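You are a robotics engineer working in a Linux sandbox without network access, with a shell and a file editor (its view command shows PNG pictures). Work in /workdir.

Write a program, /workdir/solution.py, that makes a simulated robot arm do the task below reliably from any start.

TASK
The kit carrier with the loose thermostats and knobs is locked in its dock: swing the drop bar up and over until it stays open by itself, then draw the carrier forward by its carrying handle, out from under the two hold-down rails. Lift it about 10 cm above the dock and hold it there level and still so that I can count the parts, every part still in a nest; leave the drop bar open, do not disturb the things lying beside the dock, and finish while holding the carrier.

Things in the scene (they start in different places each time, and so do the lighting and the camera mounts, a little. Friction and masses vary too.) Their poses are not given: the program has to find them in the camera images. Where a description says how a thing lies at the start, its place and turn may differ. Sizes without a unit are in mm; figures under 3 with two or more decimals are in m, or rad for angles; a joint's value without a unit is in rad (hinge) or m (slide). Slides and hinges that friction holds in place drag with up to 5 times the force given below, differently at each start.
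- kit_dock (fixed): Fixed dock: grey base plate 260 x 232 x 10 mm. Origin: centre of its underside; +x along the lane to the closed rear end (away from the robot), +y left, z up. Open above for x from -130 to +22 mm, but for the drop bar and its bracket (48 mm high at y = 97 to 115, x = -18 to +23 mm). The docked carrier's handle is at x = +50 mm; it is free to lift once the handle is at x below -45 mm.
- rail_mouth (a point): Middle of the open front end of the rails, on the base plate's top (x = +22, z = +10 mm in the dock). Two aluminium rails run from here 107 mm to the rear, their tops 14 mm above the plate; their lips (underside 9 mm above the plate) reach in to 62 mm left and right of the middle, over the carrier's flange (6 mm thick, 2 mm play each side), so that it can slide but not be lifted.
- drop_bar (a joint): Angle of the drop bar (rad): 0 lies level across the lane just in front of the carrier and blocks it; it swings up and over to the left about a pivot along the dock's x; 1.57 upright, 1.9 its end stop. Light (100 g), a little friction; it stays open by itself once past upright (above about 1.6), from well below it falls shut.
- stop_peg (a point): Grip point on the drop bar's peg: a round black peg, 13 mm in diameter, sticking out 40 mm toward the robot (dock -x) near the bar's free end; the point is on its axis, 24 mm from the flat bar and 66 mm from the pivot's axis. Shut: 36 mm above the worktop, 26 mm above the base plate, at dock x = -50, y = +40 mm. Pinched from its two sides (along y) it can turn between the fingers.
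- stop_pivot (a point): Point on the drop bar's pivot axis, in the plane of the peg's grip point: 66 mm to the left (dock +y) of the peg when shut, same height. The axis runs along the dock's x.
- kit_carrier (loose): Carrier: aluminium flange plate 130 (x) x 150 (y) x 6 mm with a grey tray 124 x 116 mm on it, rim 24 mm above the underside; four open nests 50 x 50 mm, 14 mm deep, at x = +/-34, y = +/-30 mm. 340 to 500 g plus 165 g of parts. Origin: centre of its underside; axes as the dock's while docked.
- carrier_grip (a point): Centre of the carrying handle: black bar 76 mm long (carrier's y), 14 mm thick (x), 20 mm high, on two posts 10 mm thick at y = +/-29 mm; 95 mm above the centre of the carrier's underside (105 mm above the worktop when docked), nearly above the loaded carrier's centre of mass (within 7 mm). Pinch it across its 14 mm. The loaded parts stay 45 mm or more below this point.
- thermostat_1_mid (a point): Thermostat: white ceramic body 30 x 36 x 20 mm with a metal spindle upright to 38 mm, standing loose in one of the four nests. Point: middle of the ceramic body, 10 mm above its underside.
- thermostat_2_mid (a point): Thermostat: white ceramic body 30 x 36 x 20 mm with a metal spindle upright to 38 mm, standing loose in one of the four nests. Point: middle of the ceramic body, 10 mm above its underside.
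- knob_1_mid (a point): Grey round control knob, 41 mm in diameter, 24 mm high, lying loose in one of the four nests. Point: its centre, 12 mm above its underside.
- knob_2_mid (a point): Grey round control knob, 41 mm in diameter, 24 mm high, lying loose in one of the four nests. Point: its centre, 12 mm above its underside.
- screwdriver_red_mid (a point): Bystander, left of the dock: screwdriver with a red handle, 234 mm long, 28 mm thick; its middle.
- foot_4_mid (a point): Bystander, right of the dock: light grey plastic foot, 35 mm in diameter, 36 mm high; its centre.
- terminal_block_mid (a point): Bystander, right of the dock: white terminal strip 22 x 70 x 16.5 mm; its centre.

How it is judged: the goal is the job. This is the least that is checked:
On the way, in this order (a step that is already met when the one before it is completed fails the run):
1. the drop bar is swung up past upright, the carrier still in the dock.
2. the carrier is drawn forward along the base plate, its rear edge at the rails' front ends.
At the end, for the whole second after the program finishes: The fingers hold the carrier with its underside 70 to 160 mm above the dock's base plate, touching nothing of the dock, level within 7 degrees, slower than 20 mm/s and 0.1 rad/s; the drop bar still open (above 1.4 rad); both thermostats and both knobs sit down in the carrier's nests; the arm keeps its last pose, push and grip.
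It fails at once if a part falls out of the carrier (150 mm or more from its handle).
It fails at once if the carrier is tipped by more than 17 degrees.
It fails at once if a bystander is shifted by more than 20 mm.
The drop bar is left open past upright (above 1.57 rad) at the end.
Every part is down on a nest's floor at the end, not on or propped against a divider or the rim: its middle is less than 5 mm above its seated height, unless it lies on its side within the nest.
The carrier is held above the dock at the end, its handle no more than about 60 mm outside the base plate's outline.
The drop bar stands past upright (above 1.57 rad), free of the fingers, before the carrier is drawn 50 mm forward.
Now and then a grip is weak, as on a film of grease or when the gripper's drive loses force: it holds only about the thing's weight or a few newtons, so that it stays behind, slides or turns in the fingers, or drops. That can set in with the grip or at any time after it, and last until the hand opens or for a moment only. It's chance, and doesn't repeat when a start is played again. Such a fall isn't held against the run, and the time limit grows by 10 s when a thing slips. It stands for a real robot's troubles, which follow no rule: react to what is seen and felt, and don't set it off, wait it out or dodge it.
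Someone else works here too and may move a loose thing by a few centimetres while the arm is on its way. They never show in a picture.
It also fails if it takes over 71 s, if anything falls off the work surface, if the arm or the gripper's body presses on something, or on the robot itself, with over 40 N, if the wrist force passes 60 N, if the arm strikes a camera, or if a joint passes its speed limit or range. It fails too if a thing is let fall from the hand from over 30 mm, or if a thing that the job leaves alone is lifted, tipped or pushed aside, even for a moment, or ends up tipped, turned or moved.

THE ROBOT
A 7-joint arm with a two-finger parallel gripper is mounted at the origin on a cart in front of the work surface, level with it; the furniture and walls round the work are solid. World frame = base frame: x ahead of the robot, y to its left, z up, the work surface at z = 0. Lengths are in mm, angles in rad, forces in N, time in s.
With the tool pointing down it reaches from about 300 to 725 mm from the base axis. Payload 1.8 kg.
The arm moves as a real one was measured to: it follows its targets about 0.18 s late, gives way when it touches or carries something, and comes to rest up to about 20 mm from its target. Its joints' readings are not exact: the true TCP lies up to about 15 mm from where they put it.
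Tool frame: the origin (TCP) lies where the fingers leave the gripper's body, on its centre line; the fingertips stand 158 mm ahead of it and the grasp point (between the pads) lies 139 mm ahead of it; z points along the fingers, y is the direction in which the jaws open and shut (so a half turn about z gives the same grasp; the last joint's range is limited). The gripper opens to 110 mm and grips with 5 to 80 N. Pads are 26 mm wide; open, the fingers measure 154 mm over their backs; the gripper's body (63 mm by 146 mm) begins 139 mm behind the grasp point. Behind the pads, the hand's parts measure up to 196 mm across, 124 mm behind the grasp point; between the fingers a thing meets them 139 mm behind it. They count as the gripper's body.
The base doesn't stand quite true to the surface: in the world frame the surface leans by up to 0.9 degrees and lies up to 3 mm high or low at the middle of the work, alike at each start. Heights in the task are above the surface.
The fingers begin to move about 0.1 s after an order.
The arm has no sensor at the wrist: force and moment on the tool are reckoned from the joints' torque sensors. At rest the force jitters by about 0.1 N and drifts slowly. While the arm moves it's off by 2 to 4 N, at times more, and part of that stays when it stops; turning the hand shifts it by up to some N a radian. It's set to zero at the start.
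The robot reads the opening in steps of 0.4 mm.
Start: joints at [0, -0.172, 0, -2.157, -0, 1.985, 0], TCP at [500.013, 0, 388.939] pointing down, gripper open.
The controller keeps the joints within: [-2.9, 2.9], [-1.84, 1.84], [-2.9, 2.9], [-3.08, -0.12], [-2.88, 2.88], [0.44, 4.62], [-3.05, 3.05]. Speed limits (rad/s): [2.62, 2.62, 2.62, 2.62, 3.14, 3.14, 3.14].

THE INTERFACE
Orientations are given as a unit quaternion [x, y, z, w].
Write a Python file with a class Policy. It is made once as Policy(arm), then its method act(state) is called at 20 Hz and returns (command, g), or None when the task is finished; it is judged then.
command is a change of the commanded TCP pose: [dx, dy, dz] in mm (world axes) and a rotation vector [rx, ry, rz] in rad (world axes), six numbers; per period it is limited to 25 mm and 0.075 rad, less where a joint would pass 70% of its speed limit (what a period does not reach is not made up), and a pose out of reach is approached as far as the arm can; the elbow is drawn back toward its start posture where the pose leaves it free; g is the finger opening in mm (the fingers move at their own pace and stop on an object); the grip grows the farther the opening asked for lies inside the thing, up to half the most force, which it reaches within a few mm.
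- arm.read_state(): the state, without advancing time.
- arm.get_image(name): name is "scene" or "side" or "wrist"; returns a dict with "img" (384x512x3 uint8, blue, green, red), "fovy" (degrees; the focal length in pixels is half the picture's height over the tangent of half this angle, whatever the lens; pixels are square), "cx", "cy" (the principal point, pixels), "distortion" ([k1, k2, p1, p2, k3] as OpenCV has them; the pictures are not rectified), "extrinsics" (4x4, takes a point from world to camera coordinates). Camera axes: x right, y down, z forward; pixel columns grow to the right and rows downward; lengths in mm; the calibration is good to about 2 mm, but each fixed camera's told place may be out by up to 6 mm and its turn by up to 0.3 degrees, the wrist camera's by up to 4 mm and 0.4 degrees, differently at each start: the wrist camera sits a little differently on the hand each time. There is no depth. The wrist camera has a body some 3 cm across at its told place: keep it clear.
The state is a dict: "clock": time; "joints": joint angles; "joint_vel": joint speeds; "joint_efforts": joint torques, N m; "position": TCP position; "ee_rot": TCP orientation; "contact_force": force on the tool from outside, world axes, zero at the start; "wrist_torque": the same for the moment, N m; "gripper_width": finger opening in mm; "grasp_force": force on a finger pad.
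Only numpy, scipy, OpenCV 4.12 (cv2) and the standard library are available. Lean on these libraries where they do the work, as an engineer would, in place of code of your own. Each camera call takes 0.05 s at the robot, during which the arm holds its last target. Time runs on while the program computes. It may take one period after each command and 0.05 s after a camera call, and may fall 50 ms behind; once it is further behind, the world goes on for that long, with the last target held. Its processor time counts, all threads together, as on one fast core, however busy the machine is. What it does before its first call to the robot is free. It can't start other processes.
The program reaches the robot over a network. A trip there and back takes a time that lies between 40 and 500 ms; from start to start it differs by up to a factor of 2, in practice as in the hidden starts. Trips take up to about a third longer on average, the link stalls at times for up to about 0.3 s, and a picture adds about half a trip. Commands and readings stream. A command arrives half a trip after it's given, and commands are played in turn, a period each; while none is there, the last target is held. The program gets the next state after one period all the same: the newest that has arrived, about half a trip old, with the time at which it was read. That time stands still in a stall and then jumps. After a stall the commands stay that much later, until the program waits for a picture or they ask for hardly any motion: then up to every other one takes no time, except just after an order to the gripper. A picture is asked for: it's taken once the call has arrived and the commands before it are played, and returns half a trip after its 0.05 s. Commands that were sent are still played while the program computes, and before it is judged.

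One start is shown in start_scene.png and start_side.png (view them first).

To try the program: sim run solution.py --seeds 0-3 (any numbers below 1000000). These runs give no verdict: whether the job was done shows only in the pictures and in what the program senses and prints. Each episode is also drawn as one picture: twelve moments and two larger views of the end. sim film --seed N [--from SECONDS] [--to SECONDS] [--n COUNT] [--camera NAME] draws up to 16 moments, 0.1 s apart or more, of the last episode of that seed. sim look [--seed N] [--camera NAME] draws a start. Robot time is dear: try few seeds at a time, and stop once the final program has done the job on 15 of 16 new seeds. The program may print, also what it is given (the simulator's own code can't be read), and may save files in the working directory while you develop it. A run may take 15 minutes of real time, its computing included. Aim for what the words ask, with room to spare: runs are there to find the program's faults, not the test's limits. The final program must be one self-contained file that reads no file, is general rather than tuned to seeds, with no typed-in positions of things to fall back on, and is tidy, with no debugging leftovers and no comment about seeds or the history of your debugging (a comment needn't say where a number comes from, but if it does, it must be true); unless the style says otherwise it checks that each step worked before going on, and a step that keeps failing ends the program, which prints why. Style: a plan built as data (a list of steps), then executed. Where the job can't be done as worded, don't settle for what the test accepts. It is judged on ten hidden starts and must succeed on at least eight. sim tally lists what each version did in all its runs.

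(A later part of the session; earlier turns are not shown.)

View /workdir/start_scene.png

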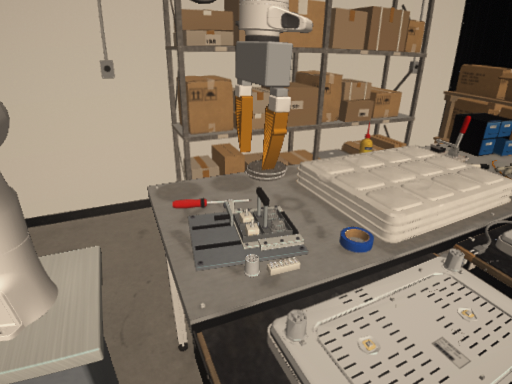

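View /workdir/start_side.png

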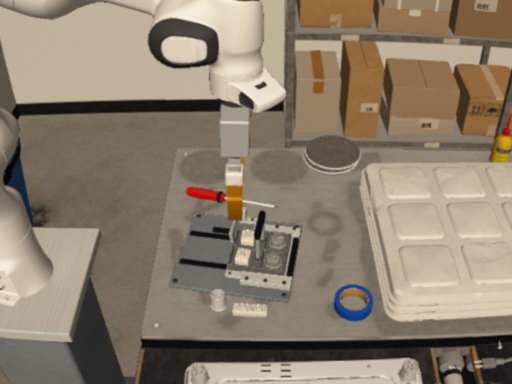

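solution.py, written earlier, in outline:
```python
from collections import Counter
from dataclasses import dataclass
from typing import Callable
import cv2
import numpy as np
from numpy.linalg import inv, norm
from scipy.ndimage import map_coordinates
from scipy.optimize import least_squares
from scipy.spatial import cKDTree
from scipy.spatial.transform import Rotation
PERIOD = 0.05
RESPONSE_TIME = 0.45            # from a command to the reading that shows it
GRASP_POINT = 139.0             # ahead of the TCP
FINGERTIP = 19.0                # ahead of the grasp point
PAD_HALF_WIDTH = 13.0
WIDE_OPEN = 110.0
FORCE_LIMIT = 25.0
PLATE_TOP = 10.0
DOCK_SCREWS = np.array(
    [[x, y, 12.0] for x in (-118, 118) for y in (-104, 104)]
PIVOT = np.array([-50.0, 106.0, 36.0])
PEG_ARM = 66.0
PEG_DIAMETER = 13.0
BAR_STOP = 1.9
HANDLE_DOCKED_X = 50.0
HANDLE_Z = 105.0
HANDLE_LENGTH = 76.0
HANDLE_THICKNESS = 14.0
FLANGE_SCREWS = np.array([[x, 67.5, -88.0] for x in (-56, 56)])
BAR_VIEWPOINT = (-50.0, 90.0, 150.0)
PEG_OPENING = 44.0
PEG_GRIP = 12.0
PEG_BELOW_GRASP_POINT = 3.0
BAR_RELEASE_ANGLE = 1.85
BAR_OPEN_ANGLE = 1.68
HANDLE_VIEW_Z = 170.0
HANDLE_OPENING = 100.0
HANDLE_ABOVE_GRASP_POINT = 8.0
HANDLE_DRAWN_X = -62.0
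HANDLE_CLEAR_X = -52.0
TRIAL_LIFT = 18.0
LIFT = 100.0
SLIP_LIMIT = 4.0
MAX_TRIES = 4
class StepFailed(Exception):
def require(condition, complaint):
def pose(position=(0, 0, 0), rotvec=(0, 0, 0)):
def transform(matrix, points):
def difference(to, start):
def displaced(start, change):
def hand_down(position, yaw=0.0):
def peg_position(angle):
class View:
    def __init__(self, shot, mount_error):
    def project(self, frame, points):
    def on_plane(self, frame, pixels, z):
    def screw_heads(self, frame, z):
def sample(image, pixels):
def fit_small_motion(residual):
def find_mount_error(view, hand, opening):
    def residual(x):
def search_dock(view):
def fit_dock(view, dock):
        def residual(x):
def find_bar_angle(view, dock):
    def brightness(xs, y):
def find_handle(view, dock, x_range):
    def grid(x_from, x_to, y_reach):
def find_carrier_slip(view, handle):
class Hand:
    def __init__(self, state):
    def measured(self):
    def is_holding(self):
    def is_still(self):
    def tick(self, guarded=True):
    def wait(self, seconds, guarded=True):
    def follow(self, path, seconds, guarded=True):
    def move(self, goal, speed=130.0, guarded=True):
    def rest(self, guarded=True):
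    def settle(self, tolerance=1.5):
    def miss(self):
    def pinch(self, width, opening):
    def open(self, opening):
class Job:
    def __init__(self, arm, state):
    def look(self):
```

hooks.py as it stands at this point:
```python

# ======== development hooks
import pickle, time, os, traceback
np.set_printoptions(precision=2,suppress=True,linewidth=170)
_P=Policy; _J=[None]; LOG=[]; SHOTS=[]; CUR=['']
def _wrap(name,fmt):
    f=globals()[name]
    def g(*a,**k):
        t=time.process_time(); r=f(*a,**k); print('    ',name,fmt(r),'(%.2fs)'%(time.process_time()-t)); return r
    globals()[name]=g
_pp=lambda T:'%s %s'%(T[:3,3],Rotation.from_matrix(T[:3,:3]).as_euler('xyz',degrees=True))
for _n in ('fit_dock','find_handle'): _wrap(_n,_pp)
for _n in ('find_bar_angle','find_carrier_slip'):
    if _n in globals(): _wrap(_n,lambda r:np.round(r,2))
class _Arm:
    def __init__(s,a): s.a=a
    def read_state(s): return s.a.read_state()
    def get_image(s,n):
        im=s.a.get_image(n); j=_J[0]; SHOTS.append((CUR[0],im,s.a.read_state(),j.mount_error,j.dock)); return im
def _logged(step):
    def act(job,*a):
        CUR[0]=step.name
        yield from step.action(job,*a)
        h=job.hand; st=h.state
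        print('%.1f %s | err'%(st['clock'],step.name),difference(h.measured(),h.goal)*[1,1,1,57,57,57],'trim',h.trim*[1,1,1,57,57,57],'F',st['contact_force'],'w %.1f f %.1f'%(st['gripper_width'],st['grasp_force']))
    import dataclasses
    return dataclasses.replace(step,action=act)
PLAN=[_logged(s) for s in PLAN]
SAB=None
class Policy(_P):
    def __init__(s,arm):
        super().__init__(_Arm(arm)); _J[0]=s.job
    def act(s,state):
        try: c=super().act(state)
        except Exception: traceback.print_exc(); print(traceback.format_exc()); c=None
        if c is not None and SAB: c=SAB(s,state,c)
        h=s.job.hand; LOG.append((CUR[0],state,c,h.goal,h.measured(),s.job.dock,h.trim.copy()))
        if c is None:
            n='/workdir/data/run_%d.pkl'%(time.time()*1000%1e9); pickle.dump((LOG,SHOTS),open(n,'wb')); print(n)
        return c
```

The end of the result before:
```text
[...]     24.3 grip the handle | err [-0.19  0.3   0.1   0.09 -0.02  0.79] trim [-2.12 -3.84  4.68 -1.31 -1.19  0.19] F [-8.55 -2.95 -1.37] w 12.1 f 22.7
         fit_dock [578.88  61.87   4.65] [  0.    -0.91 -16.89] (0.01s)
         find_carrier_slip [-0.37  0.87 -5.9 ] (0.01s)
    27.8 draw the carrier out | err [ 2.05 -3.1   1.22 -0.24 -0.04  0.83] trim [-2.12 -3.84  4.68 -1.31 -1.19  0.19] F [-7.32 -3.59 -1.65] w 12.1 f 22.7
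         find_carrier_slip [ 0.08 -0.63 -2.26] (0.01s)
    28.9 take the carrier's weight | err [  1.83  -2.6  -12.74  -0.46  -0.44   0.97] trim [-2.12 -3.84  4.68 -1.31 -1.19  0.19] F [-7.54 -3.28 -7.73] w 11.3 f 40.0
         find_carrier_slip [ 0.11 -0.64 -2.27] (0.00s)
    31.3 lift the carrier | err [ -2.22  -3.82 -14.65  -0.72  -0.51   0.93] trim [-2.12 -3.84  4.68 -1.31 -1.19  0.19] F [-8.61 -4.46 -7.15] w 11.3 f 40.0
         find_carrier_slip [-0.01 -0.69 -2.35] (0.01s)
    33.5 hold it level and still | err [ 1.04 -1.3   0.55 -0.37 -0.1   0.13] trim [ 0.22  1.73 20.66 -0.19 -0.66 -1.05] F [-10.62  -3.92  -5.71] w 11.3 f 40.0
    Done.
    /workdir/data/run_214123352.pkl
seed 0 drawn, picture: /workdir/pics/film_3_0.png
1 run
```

View /workdir/pics/film_3_0.png

```bash
cd /workdir; cat > an.py <<'E'
import pickle,sys,glob,os
from solution import *
np.set_printoptions(precision=1,suppress=True,linewidth=190)
f=sys.argv[1] if len(sys.argv)>1 and sys.argv[1]!='-' else max(glob.glob('data/run*'),key=os.path.getmtime)
LOG,SHOTS=pickle.load(open(f,'rb'))
ims=[]
for n,im,st,M,d in SHOTS[2:]:
    i=im['img'].copy(); cv2.putText(i,'%.1f %s'%(st['clock'],n),(5,375),0,.5,(0,255,255)); ims.append(i)
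while len(ims)%4: ims.append(ims[0]*0)
cv2.imwrite('pics/s.png',np.vstack([np.hstack(ims[i:i+4]) for i in range(0,len(ims),4)]))
if len(sys.argv)>2:
  a,b,k=float(sys.argv[2]),float(sys.argv[3]),int(sys.argv[4])
  for n,st,c,g,m,d,tr in LOG[::k]:
    if a<=st['clock']<=b and d is not None:
        h=inv(d)@m; G=inv(d)@g
        print('%.2f %-10s'%(st['clock'],n[:10]),G[:3,3],h[:3,3],np.degrees(difference(h,G)[3:]),'F',st['contact_force'],'w %.1f f %.1f'%(st['gripper_width'],st['grasp_force']), 'r %.1f'%norm(h[1:3,3]-PIVOT[1:]-[0,3]),'v %.3f'%np.abs(st['joint_vel']).max())
E
python3 an.py - 5 35 4
```

View /workdir/pics/s.png

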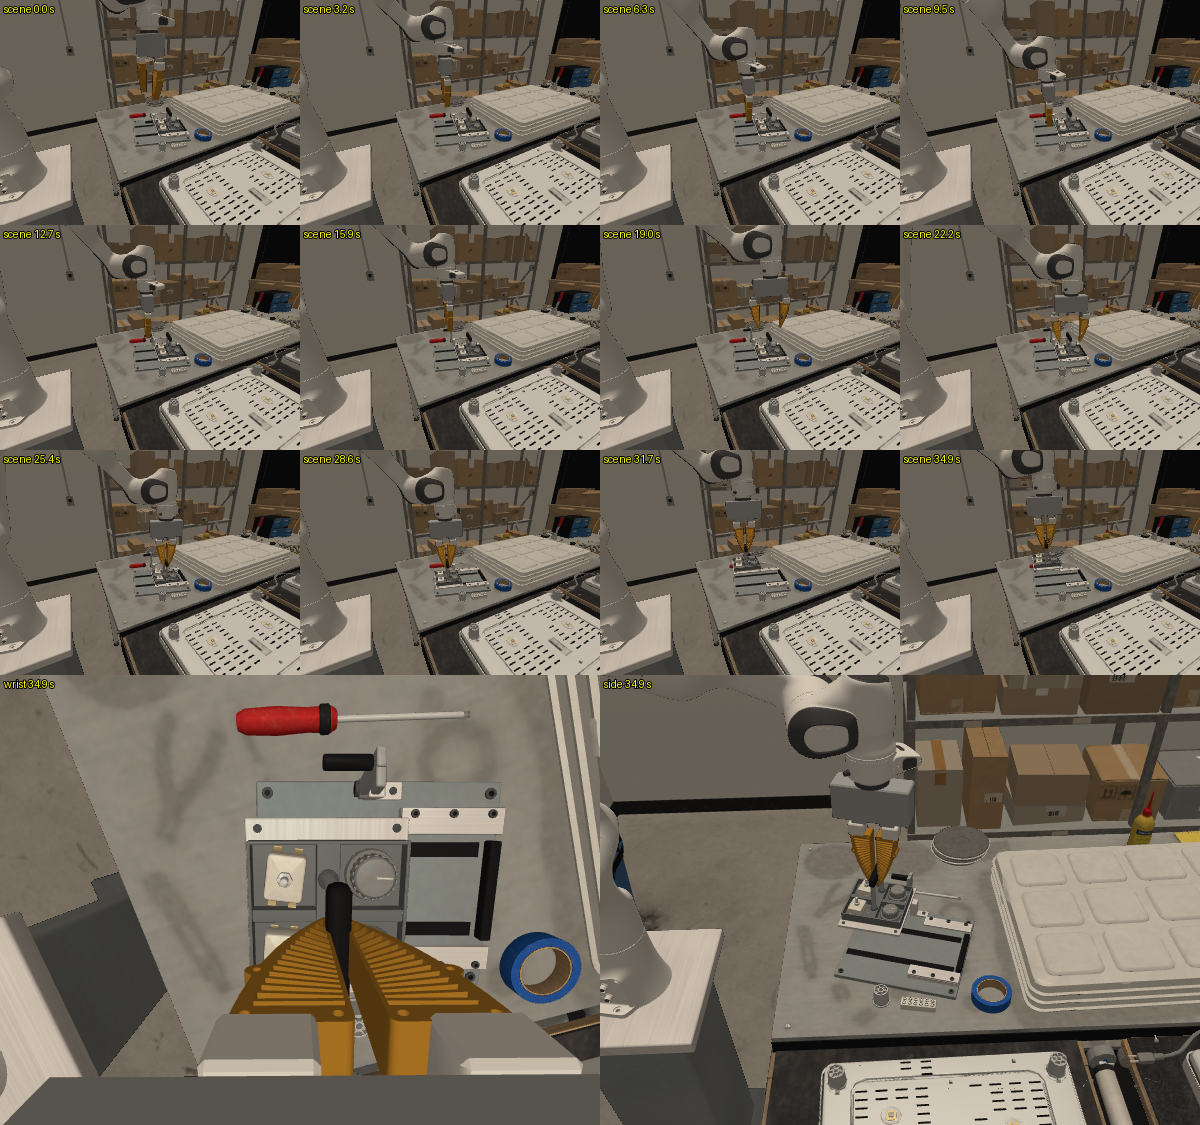

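```text
5.14 grip the p [-50.  40.  74.] [-51.4  40.6  74.5] [-0.7  0.4 -0.8] F [ 1.1 -2.1 -2.7] w 43.8 f 0.0 r 74.4 v 0.137
5.34 grip the p [-50.  40.  74.] [-51.5  38.6  71. ] [-0.7  0.5 -0.8] F [ 0.8 -0.8 -0.5] w 43.8 f 0.0 r 74.6 v 0.012
5.54 grip the p [-50.  40.  74.] [-51.2  38.8  71.1] [-0.7  0.4 -0.8] F [ 1.  -0.8 -0.3] w 43.8 f 0.0 r 74.5 v 0.001
5.74 grip the p [-50.  40.  74.] [-50.9  39.   71.1] [-0.6  0.4 -0.7] F [ 1.4 -1.3 -0.2] w 43.8 f 0.0 r 74.3 v 0.019
5.94 grip the p [-50.  40.  74.] [-50.   39.5  71.4] [-0.5  0.2 -0.5] F [ 1.7 -1.3 -1. ] w 43.8 f 0.0 r 74.0 v 0.027
6.14 grip the p [-50.  40.  74.] [-49.3  39.9  71.6] [-0.5  0.1 -0.2] F [ 1.4 -0.  -1.5] w 43.8 f 0.0 r 73.7 v 0.010
6.34 grip the p [-50.   40.   73.7] [-49.2  40.   71.6] [-0.5  0.1 -0.2] F [ 1.7 -0.1 -1.6] w 43.8 f 0.0 r 73.7 v 0.003
6.54 grip the p [-50.   40.   66.2] [-49.2  40.   71.6] [-0.5  0.1 -0.2] F [ 1.7 -0.1 -1.4] w 43.8 f 0.0 r 73.7 v 0.001
6.74 grip the p [-50.   40.   53.1] [-48.8  40.2  71.6] [-0.4 -0.  -0.2] F [ 1.5  0.6 -1.3] w 43.8 f 0.0 r 73.4 v 0.046
6.94 grip the p [-50.   40.   41.9] [-49.4  40.1  66.7] [-0.2 -0.3 -0.1] F [1.  0.4 0.3] w 43.8 f 0.0 r 71.5 v 0.144
7.14 grip the p [-50.  40.  39.] [-50.9  39.8  53.8] [-0.2 -0.2 -0.1] F [0.7 1.  0.1] w 43.8 f 0.0 r 67.9 v 0.145
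7.34 grip the p [-50.  40.  39.] [-51.5  39.8  42.9] [-0.3 -0.1 -0.1] F [ 1.9 -1.3 -1.8] w 43.8 f 0.0 r 66.3 v 0.067
7.54 grip the p [-50.  40.  39.] [-51.6  39.7  40.8] [-0.3 -0.  -0.1] F [ 2.9 -1.2 -1.5] w 43.8 f 0.0 r 66.3 v 0.008
7.74 grip the p [-50.  40.  39.] [-51.5  39.7  40.9] [-0.3 -0.  -0.1] F [ 3.1 -0.8 -1.6] w 43.8 f 0.0 r 66.3 v 0.002
7.94 grip the p [-50.  40.  39.] [-51.3  39.7  40.9] [-0.3 -0.  -0.1] F [ 3.2 -0.8 -1.7] w 43.8 f 0.0 r 66.4 v 0.007
8.14 grip the p [-50.  40.  39.] [-50.9  39.5  41. ] [-0.2 -0.1 -0.1] F [ 3.2 -0.4 -1.3] w 43.8 f 0.0 r 66.5 v 0.009
8.34 grip the p [-50.  40.  39.] [-50.5  39.3  41. ] [-0.2 -0.1  0. ] F [ 2.6 -0.9 -0.5] w 43.8 f 0.0 r 66.7 v 0.010
8.54 grip the p [-50.  40.  39.] [-50.2  39.2  41.1] [-0.2 -0.2  0.1] F [ 2.6 -0.6 -0.6] w 43.8 f 0.0 r 66.8 v 0.004
8.74 grip the p [-50.  40.  39.] [-50.   39.1  40.9] [-0.2 -0.2  0.1] F [ 2.4 -0.6 -0.6] w 43.8 f 0.0 r 66.9 v 0.005
8.94 grip the p [-50.  40.  39.] [-50.   39.1  40.3] [-0.2 -0.2  0.1] F [ 2.1 -0.6 -0.5] w 43.8 f 0.0 r 66.9 v 0.010
9.14 grip the p [-50.  40.  39.] [-50.1  39.1  39.5] [-0.2 -0.1  0.1] F [ 1.6 -1.1 -0.6] w 43.8 f 0.0 r 66.9 v 0.009
9.34 grip the p [-50.  40.  39.] [-50.2  39.2  39.1] [-0.2 -0.1  0.1] F [ 1.8 -1.   0.2] w 43.8 f 0.0 r 66.8 v 0.003
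9.54 grip the p [-50.  40.  39.] [-50.2  39.2  39. ] [-0.2 -0.1  0.1] F [ 1.8 -1.1 -0. ] w 43.8 f 0.0 r 66.8 v 0.002
9.74 grip the p [-50.  40.  39.] [-50.2  39.2  39. ] [-0.2 -0.1  0.1] F [ 1.6 -1.3 -0. ] w 18.1 f 0.0 r 66.8 v 0.001
9.94 grip the p [-50.  40.  39.] [-50.2  41.3  39. ] [ 0.1 -0.2  0.1] F [2.1 0.2 1.3] w 12.1 f 1.7 r 64.7 v 0.002
10.14 grip the p [-50.  40.  39.] [-50.2  41.3  39. ] [ 0.1 -0.2  0.1] F [2.1 0.4 1.3] w 12.1 f 1.9 r 64.7 v 0.002
10.34 swing the  [-50.   40.   39.9] [-50.2  41.3  39. ] [ 0.1 -0.2  0.1] F [2.1 0.2 1.3] w 12.1 f 1.9 r 64.7 v 0.002
10.54 swing the  [-50.   40.1  42.7] [-50.2  41.3  39. ] [ 0.1 -0.2  0.1] F [2.1 0.3 1.2] w 12.1 f 1.9 r 64.7 v 0.002
10.74 swing the  [-50.   40.5  47.2] [-50.2  41.3  39. ] [ 0.1 -0.2  0.1] F [2.1 0.2 1.3] w 12.1 f 1.9 r 64.7 v 0.001
10.94 swing the  [-50.   41.5  53.2] [-50.1  41.3  39. ] [ 0.1 -0.2  0.1] F [1.7 0.2 0.7] w 12.1 f 1.9 r 64.7 v 0.001
11.14 swing the  [-50.   43.6  60.4] [-49.9  41.4  39.4] [ 0.1 -0.2  0.1] F [ 0.5 -0.2 -1.6] w 12.1 f 1.9 r 64.6 v 0.003
11.34 swing the  [-50.   46.9  68.4] [-49.7  41.6  40.9] [ 0.2 -0.3  0.1] F [-1.7 -0.7 -3.3] w 12.1 f 1.8 r 64.4 v 0.035
11.54 swing the  [-50.   51.9  76.7] [-49.5  42.   46.9] [ 0.2 -0.3  0.1] F [-0.2 -0.5 -3.2] w 12.1 f 1.9 r 64.5 v 0.105
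11.74 swing the  [-50.   58.4  84.7] [-49.4  43.5  56.3] [ 0.1 -0.3  0.3] F [-0.  -2.9 -2.7] w 12.1 f 2.0 r 64.9 v 0.130
11.94 swing the  [-50.   66.3  91.7] [-49.2  46.3  65.7] [ 0.  -0.2  0.5] F [ 0.5 -3.  -2.4] w 12.1 f 2.1 r 65.4 v 0.132
12.14 swing the  [-50.   75.2  97.4] [-49.1  50.2  74.5] [-0.  -0.1  0.9] F [-1.2 -5.  -1.1] w 12.1 f 2.5 r 66.2 v 0.132
12.34 swing the  [-50.   84.6 101.5] [-48.9  55.2  82.9] [-0.1  0.   1.2] F [-3.6 -4.4  1.8] w 12.1 f 3.2 r 67.1 v 0.127
12.54 swing the  [-50.   94.  103.9] [-48.7  61.8  90.8] [-0.2  0.1  1.2] F [-2.3 -6.6  3.1] w 12.1 f 3.7 r 68.1 v 0.112
12.74 swing the  [-50.  102.6 104.9] [-48.5  70.1  98.4] [-0.1  0.1  1.1] F [-2.3 -5.3  4.3] w 12.1 f 3.2 r 69.4 v 0.101
12.94 swing the  [-50.  110.1 104.9] [-47.8  83.7 105. ] [ 0.4 -0.6  1.2] F [-0.1 -5.1  2.8] w 12.1 f 2.2 r 69.7 v 0.089
13.14 swing the  [-50.  116.2 104.2] [-47.8  96.9 108. ] [ 0.8 -1.   1.3] F [ 0.7 -3.2  2.3] w 12.1 f 2.0 r 69.6 v 0.091
13.34 swing the  [-50.  120.6 103.4] [-47.6 106.3 107.5] [ 0.9 -1.1  1.4] F [-2.3 -2.7  3.1] w 12.1 f 2.0 r 68.5 v 0.072
13.54 swing the  [-50.  123.3 102.7] [-47.5 113.3 106.6] [ 1.  -1.1  1.5] F [-1.4  0.1  2.8] w 12.1 f 2.0 r 68.0 v 0.055
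13.74 swing the  [-50.  124.2 102.4] [-47.5 117.9 105.6] [ 1.1 -1.1  1.5] F [ 0.6 -1.8  2.3] w 12.1 f 2.0 r 67.6 v 0.034
13.94 swing the  [-50.  124.2 102.4] [-47.5 120.5 104.9] [ 1.1 -1.1  1.5] F [-1.  -0.5  2.8] w 12.1 f 2.0 r 67.4 v 0.016
14.14 swing the  [-50.  124.2 102.4] [-47.5 121.3 104.7] [ 1.1 -1.1  1.6] F [-0.9  0.1  2.9] w 12.1 f 2.0 r 67.4 v 0.003
14.34 let go of  [-50.  124.2 102.4] [-47.5 121.3 104.7] [ 1.1 -1.1  1.6] F [-0.9 -0.1  3. ] w 12.1 f 2.0 r 67.4 v 0.001
14.54 let go of  [-50.  124.2 102.4] [-47.9 121.1 103.2] [ 1.  -1.   1.6] F [-0.1 -0.1 -0.1] w 37.8 f 0.0 r 65.9 v 0.036
14.74 let go of  [-50.  124.2 118.9] [-48.7 120.8  99.7] [ 0.9 -0.8  1.6] F [ 0.9 -0.1 -1.4] w 43.8 f 0.0 r 62.4 v 0.022
14.94 let go of  [-50.  124.2 145.5] [-46.7 122.5 101.6] [ 1.  -0.9  1.6] F [ 1.4 -0.2 -2.3] w 43.8 f 0.0 r 64.7 v 0.096
15.14 check that [-50.  120.9 150. ] [-42.6 125.5 117.9] [ 0.9 -0.9  1.6] F [-0.5 -0.6 -1.4] w 43.8 f 0.0 r 81.3 v 0.304
15.34 check that [-50.  101.8 150. ] [-40.2 126.8 140.8] [ 1.1 -1.3  1.6] F [ 1.6 -0.2 -0.8] w 58.2 f 0.0 r 103.9 v 0.128
15.54 check that [-50.  90. 150.] [-38.3 120.7 146.3] [ 1.  -1.4  1.1] F [ 1.  -0.7 -1. ] w 108.1 f 0.0 r 108.2 v 0.099
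15.74 check that [-50.  90. 150.] [-37.5 102.9 142.9] [ 0.4 -1.   0.2] F [ 2.6  0.1 -0.7] w 110.0 f 0.0 r 104.0 v 0.127
15.94 check that [-50.  90. 150.] [-38.3  94.5 143.1] [ 0.2 -0.8 -0.1] F [ 0.7  1.3 -1.2] w 110.0 f 0.0 r 104.7 v 0.037
16.32 find the c [-49.2  89.4 150.2] [-38.7  94.  144. ] [ 0.3 -0.9 -0.6] F [ 0.4  1.4 -0.7] w 110.0 f 0.0 r 105.6 v 0.003
16.52 find the c [-44.4  85.  151.1] [-38.8  94.  143.9] [ 0.3 -0.9 -4.9] F [ 0.7  1.3 -1. ] w 102.8 f 0.0 r 105.6 v 0.054
16.72 find the c [-35.2  76.7 153. ] [-38.4  93.4 143.9] [  0.3  -0.8 -10.8] F [-0.1  1.9 -2.2] w 100.2 f 0.0 r 105.7 v 0.403
16.92 find the c [-22.6  65.4 155.5] [-33.8  86.4 144. ] [  0.3  -0.8 -16. ] F [ 1.4 -0.1 -1. ] w 100.2 f 0.0 r 106.8 v 0.816
17.12 find the c [ -7.7  52.  158.5] [-24.7  73.8 145.2] [  0.5  -0.9 -19.8] F [-1.1  1.  -0.8] w 100.2 f 0.0 r 111.0 v 1.139
17.32 find the c [  7.9  37.9 161.6] [-11.2  60.5 150. ] [  1.   -1.2 -21.7] F [-3.6  0.7 -1.1] w 100.2 f 0.0 r 120.0 v 1.339
17.52 find the c [ 22.8  24.5 164.6] [  2.1  45.2 156.4] [  1.3  -1.2 -21.4] F [-5.2 -0.3 -2.5] w 100.2 f 0.0 r 132.2 v 1.408
17.72 find the c [ 35.4  13.2 167.1] [ 16.5  30.3 160.7] [  1.3  -1.2 -19.1] F [-6.4  1.8 -0.5] w 100.2 f 0.0 r 143.3 v 1.338
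17.92 find the c [ 44.6   4.9 168.9] [ 30.4  16.9 162.7] [  1.2  -1.1 -14.9] F [-6.9 -0.9 -0.8] w 100.2 f 0.0 r 152.4 v 1.137
18.12 find the c [ 49.4   0.6 169.9] [ 41.6   6.9 164.3] [ 1.  -1.  -9.2] F [-7.6 -2.  -1.5] w 100.2 f 0.0 r 159.7 v 0.828
18.32 find the c [ 50.   0. 170.] [ 48.9   1.1 165.5] [ 1.  -1.  -3.2] F [-8.6 -5.2 -1.6] w 100.2 f 0.0 r 164.3 v 0.445
18.52 find the c [ 50.   0. 170.] [ 51.9  -0.5 165.8] [ 0.9 -1.  -0.7] F [-8.7 -4.6  0.4] w 100.2 f 0.0 r 165.6 v 0.083
18.72 grip the h [ 49.8   1.8 171.3] [ 51.6   2.7 167.8] [ 1.  -0.9 -0.2] F [-9.7 -4.  -0.5] w 100.2 f 0.0 r 165.1 v 0.005
19.18 grip the h [ 50.2   1.2 157. ] [ 51.6   2.7 167.8] [ 1.2 -1.  -0.1] F [-9.1 -4.  -0.7] w 100.2 f 0.0 r 165.1 v 0.001
19.38 grip the h [ 50.5   0.5 142.7] [ 50.7   2.4 164.4] [ 1.4 -0.9 -0.1] F [-10.2  -4.4  -1.7] w 100.2 f 0.0 r 162.7 v 0.071
19.57 grip the h [ 50.5   0.5 138.2] [ 47.    1.2 150.4] [ 0.9  0.3 -0.1] F [-7.2 -2.1  0.8] w 100.2 f 0.0 r 152.9 v 0.137
19.77 grip the h [ 50.5   0.5 123.9] [ 46.2   1.  138.2] [ 0.7  0.9 -0.1] F [-9.  -3.2  0.3] w 100.2 f 0.0 r 144.4 v 0.063
19.98 grip the h [ 50.5   0.5 107. ] [ 48.1   1.8 132.2] [ 0.7  0.8 -0.1] F [-9.5 -3.5  1.2] w 100.2 f 0.0 r 139.7 v 0.105
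20.18 grip the h [50.5  0.5 97.4] [ 49.7   2.6 118.4] [ 0.8  0.7 -0.1] F [-8.6 -3.1  0.3] w 100.2 f 0.0 r 130.3 v 0.187
20.38 grip the h [50.5  0.5 97. ] [ 49.3   2.7 101.1] [ 0.7  0.8 -0.1] F [-9.3 -5.4 -1. ] w 100.2 f 0.0 r 120.5 v 0.113
20.57 grip the h [50.5  0.5 97. ] [49.1  2.7 94. ] [ 0.7  1.  -0.1] F [-7.2 -4.  -1.1] w 100.2 f 0.0 r 117.0 v 0.007
20.77 grip the h [50.5  0.5 97. ] [49.4  2.8 94. ] [ 0.7  0.9 -0.1] F [-7.  -3.7 -0.8] w 100.2 f 0.0 r 116.9 v 0.003
20.98 grip the h [50.5  0.5 97. ] [49.5  2.9 94. ] [ 0.7  0.9 -0.1] F [-7.2 -3.6 -0.7] w 100.2 f 0.0 r 116.9 v 0.003
21.18 grip the h [50.5  0.5 97. ] [50.1  3.1 94.2] [ 0.7  0.8 -0.1] F [-7.9 -3.6 -0.3] w 100.2 f 0.0 r 116.8 v 0.013
21.38 grip the h [50.5  0.5 97. ] [50.9  3.4 94.4] [ 0.8  0.7 -0.1] F [-8.3 -3.1  0.4] w 100.2 f 0.0 r 116.6 v 0.012
21.57 grip the h [50.5  0.5 97. ] [51.6  3.7 94.6] [ 0.9  0.5 -0.1] F [-8.1 -2.6 -0.9] w 100.2 f 0.0 r 116.5 v 0.008
21.77 grip the h [50.5  0.5 97. ] [52.1  3.6 94.7] [ 0.8  0.4 -0. ] F [-7.9 -2.1 -1.1] w 100.2 f 0.0 r 116.6 v 0.020
21.98 grip the h [50.5  0.5 97. ] [52.7  2.8 94.8] [0.6 0.3 0.1] F [-8.9 -2.3 -0.6] w 100.2 f 0.0 r 117.3 v 0.026
22.18 grip the h [50.5  0.5 97. ] [53.1  1.9 94.9] [0.4 0.2 0.3] F [-8.8 -2.7 -0.7] w 100.2 f 0.0 r 118.2 v 0.022
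22.38 grip the h [50.5  0.5 97. ] [53.2  1.3 95.5] [0.3 0.1 0.5] F [-8.9 -1.9 -0.8] w 100.2 f 0.0 r 119.0 v 0.015
22.57 grip the h [50.5  0.5 97. ] [52.4  1.1 96.2] [0.2 0.1 0.6] F [-8.3 -2.5 -0.9] w 100.2 f 0.0 r 119.5 v 0.020
22.77 grip the h [50.5  0.5 97. ] [51.4  1.  96.8] [0.1 0.1 0.7] F [-8.1 -2.9 -1.6] w 100.2 f 0.0 r 119.9 v 0.017
22.98 grip the h [50.5  0.5 97. ] [50.6  0.8 97.2] [0.1 0.1 0.8] F [-8.1 -2.9 -1. ] w 100.2 f 0.0 r 120.2 v 0.011
23.18 grip the h [51.3 -0.9 97.1] [51.  -0.7 97.3] [0.1 0.1 0.8] F [-8.3 -3.5 -1.1] w 100.2 f 0.0 r 121.6 v 0.003
23.63 grip the h [51.3 -0.9 97.1] [51.  -0.7 97.3] [0.1 0.1 0.8] F [-8.4 -3.4 -1. ] w 98.3 f 0.0 r 121.5 v 0.001
23.83 grip the h [51.3 -0.9 97.1] [51.  -0.7 97.3] [0.1 0.1 0.8] F [-8.4 -3.4 -1. ] w 27.2 f 0.0 r 121.5 v 0.002
24.03 grip the h [51.3 -0.9 97.1] [51.  -0.7 97.2] [0.1 0.  0.8] F [-8.5 -3.  -1.4] w 11.7 f 40.0 r 121.5 v 0.003
24.23 grip the h [51.3 -0.9 97.1] [51.  -0.7 97.2] [0.1 0.  0.8] F [-8.6 -3.  -1.4] w 12.1 f 22.7 r 121.5 v 0.001
24.43 draw the c [49.9 -0.9 97.1] [51.  -0.7 97.2] [0.1 0.  0.8] F [-8.5 -3.1 -1.3] w 12.1 f 22.7 r 121.5 v 0.002
24.63 draw the c [45.9 -0.9 97.1] [51.  -0.7 97.2] [ 0.1 -0.   0.8] F [-8.2 -3.  -1.4] w 12.1 f 22.7 r 121.5 v 0.008
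24.83 draw the c [39.3 -0.8 97.1] [50.9 -0.6 97.2] [ 0.1 -0.2  0.8] F [-7.6 -3.3 -1.6] w 12.1 f 22.7 r 121.5 v 0.047
25.03 draw the c [30.6 -0.7 97.1] [48.  -0.5 97.2] [ 0.2 -0.3  0.9] F [-7.  -4.5 -1.8] w 12.1 f 22.7 r 121.3 v 0.099
25.23 draw the c [20.2 -0.7 97.1] [41.2 -0.2 97.3] [ 0.1 -0.3  0.9] F [-8.  -4.5 -2. ] w 12.1 f 22.7 r 121.1 v 0.150
25.43 draw the c [ 8.5 -0.6 97. ] [32.   0.  97.3] [ 0.1 -0.3  0.9] F [-6.8 -3.7 -0.3] w 12.1 f 22.7 r 121.0 v 0.184
25.63 draw the c [-3.8 -0.5 97. ] [21.3 -0.  97.4] [ 0.  -0.3  0.9] F [-7.6 -4.5 -0.3] w 12.1 f 22.7 r 121.1 v 0.203
25.83 draw the c [-16.2  -0.4  97. ] [ 9.4 -0.2 97.5] [-0.  -0.3  0.9] F [-7.8 -3.9  0.2] w 12.1 f 22.7 r 121.3 v 0.215
26.03 draw the c [-28.1  -0.3  97. ] [-3.1 -0.5 97.6] [-0.1 -0.3  0.8] F [-7.  -3.2  1.2] w 12.1 f 22.7 r 121.6 v 0.213
26.23 draw the c [-38.9  -0.2  97. ] [-15.5  -0.9  97.7] [-0.1 -0.2  0.8] F [-8.2 -4.5 -1.8] w 12.1 f 22.7 r 122.0 v 0.205
26.43 draw the c [-48.1  -0.1  97. ] [-27.4  -1.3  97.9] [-0.2 -0.2  0.8] F [-8.9 -5.8 -0.7] w 12.1 f 22.7 r 122.4 v 0.184
26.63 draw the c [-55.2  -0.1  97. ] [-38.   -1.4  98. ] [-0.2 -0.2  0.8] F [-8.5 -5.1 -2.2] w 12.1 f 22.7 r 122.6 v 0.159
26.83 draw the c [-59.9  -0.   97. ] [-46.9  -1.6  98. ] [-0.2 -0.1  0.8] F [-7.3 -5.8 -1.2] w 12.1 f 22.7 r 122.8 v 0.124
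26.92 draw the c [-61.9  -0.   97. ] [-50.   -1.7  98.1] [-0.2 -0.1  0.8] F [-8.2 -5.3 -1.7] w 12.1 f 22.7 r 122.9 v 0.109
27.23 draw the c [-62.  -0.  97.] [-57.1  -2.2  98.1] [-0.2 -0.1  0.8] F [-6.9 -3.1 -2.1] w 12.1 f 22.7 r 123.3 v 0.023
27.43 draw the c [-62.  -0.  97.] [-57.9  -2.3  98.1] [-0.2 -0.1  0.8] F [-6.1 -3.4 -1.6] w 12.1 f 22.7 r 123.4 v 0.019
27.63 take the c [-61.6  -1.4  96.5] [-58.7  -3.8  97.2] [-0.2 -0.1  0.8] F [-7.1 -3.1 -1.7] w 12.1 f 22.7 r 124.3 v 0.009
28.01 take the c [-61.8  -0.7 105.5] [-58.8  -3.8  97.2] [-0.4 -0.1  0.8] F [-7.3 -3.5 -1.8] w 12.1 f 22.7 r 124.3 v 0.002
28.21 take the c [-62.   -0.  114.5] [-58.7  -3.6  97.8] [-0.5 -0.2  0.8] F [-8.8 -3.5 -3.9] w 12.1 f 22.7 r 124.4 v 0.026
28.41 take the c [-62.  -0. 115.] [-59.3  -2.7 100.7] [-0.4 -0.4  0.9] F [-8.  -3.4 -7.5] w 11.3 f 40.0 r 124.9 v 0.032
28.61 take the c [-62.  -0. 115.] [-59.6  -1.9 102.1] [-0.3 -0.5  1. ] F [-7.6 -3.6 -8. ] w 11.3 f 40.0 r 125.0 v 0.012
28.98 lift the c [-62.    0.  115.7] [-59.7  -2.  102.2] [-0.3 -0.6  1. ] F [-7.6 -3.3 -7.8] w 11.3 f 40.0 r 125.1 v 0.002
29.18 lift the c [-62.   -0.  121.5] [-59.8  -2.  102.2] [-0.3 -0.5  1. ] F [-7.6 -3.3 -7.8] w 11.3 f 40.0 r 125.1 v 0.002
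29.38 lift the c [-62.    0.  132.2] [-60.2  -2.2 103.4] [-0.3 -0.5  1. ] F [-7.9 -3.4 -8.5] w 11.3 f 40.0 r 126.0 v 0.048
29.58 lift the c [-62.   -0.  146.3] [-61.9  -3.1 109.5] [-0.4 -0.5  1. ] F [-10.2  -2.8  -8.7] w 11.3 f 40.0 r 129.9 v 0.107
29.78 lift the c [-62.    0.  161.8] [-64.1  -4.2 121.2] [-0.4 -0.4  1. ] F [-10.   -1.7  -7.6] w 11.3 f 40.0 r 137.5 v 0.180
29.98 lift the c [-62.    0.  176.5] [-64.5  -4.6 136.9] [-0.5 -0.5  1. ] F [-8.7 -3.3 -6.9] w 11.3 f 40.0 r 147.7 v 0.204
30.15 lift the c [-62.    0.  188.2] [-64.1  -4.5 150.6] [-0.5 -0.6  1. ] F [-8.4 -2.9 -6.7] w 11.3 f 40.0 r 157.0 v 0.197
30.38 lift the c [-62.    0.  195.3] [-63.5  -4.4 166.6] [-0.5 -0.7  1. ] F [-8.  -3.  -8.2] w 11.3 f 40.0 r 168.7 v 0.086
30.58 lift the c [-62.   0. 197.] [-63.6  -4.5 171.3] [-0.5 -0.7  0.9] F [-8.  -4.2 -7.7] w 11.3 f 40.0 r 172.4 v 0.081
30.78 lift the c [-62.   0. 197.] [-63.8  -4.6 176.6] [-0.6 -0.6  0.9] F [-8.2 -3.6 -6.6] w 11.3 f 40.0 r 176.6 v 0.080
30.98 lift the c [-62.   0. 197.] [-63.   -4.3 181.7] [-0.5 -0.7  0.9] F [-9.4 -4.2 -6.3] w 11.3 f 40.0 r 180.3 v 0.020
31.37 hold it le [-62.   0. 197.] [-63.3  -4.3 182.4] [-0.5 -0.7  0.9] F [-8.6 -4.5 -7.2] w 11.3 f 40.0 r 180.9 v 0.001
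31.57 hold it le [-62.   0. 197.] [-63.3  -4.3 182.4] [-0.5 -0.7  0.9] F [-8.6 -4.4 -7.1] w 11.3 f 40.0 r 180.9 v 0.002
31.77 hold it le [-62.   0. 197.] [-63.3  -4.3 182.4] [-0.5 -0.7  1. ] F [-8.6 -4.4 -7.1] w 11.3 f 40.0 r 180.9 v 0.002
31.97 hold it le [-62.   0. 197.] [-63.3  -4.3 182.4] [-0.5 -0.7  1. ] F [-8.4 -4.5 -7.1] w 11.3 f 40.0 r 180.9 v 0.005
32.17 hold it le [-62.   0. 197.] [-63.5  -4.4 184. ] [-0.6 -0.5  0.9] F [-9.2 -4.8 -6.8] w 11.3 f 40.0 r 182.2 v 0.068
32.37 hold it le [-62.   0. 197.] [-62.3  -4.  188.5] [-0.7 -0.5  0.8] F [-9.8 -2.9 -6.5] w 11.3 f 40.0 r 185.6 v 0.071
32.57 hold it le [-62.   0. 197.] [-60.9  -3.4 193. ] [-0.7 -0.4  0.6] F [-9.1 -4.5 -8. ] w 11.3 f 40.0 r 188.8 v 0.054
32.77 hold it le [-62.   0. 197.] [-60.3  -2.3 195.9] [-0.5 -0.4  0.4] F [-9.6 -4.5 -5.8] w 11.3 f 40.0 r 190.6 v 0.030
32.97 hold it le [-62.   0. 197.] [-60.5  -1.2 197.3] [-0.4 -0.2  0.2] F [-11.2  -4.4  -6. ] w 11.3 f 40.0 r 191.2 v 0.017
33.17 hold it le [-62.   0. 197.] [-60.6  -0.9 197.5] [-0.3 -0.2  0.1] F [-10.8  -3.9  -5.7] w 11.3 f 40.0 r 191.2 v 0.002
```

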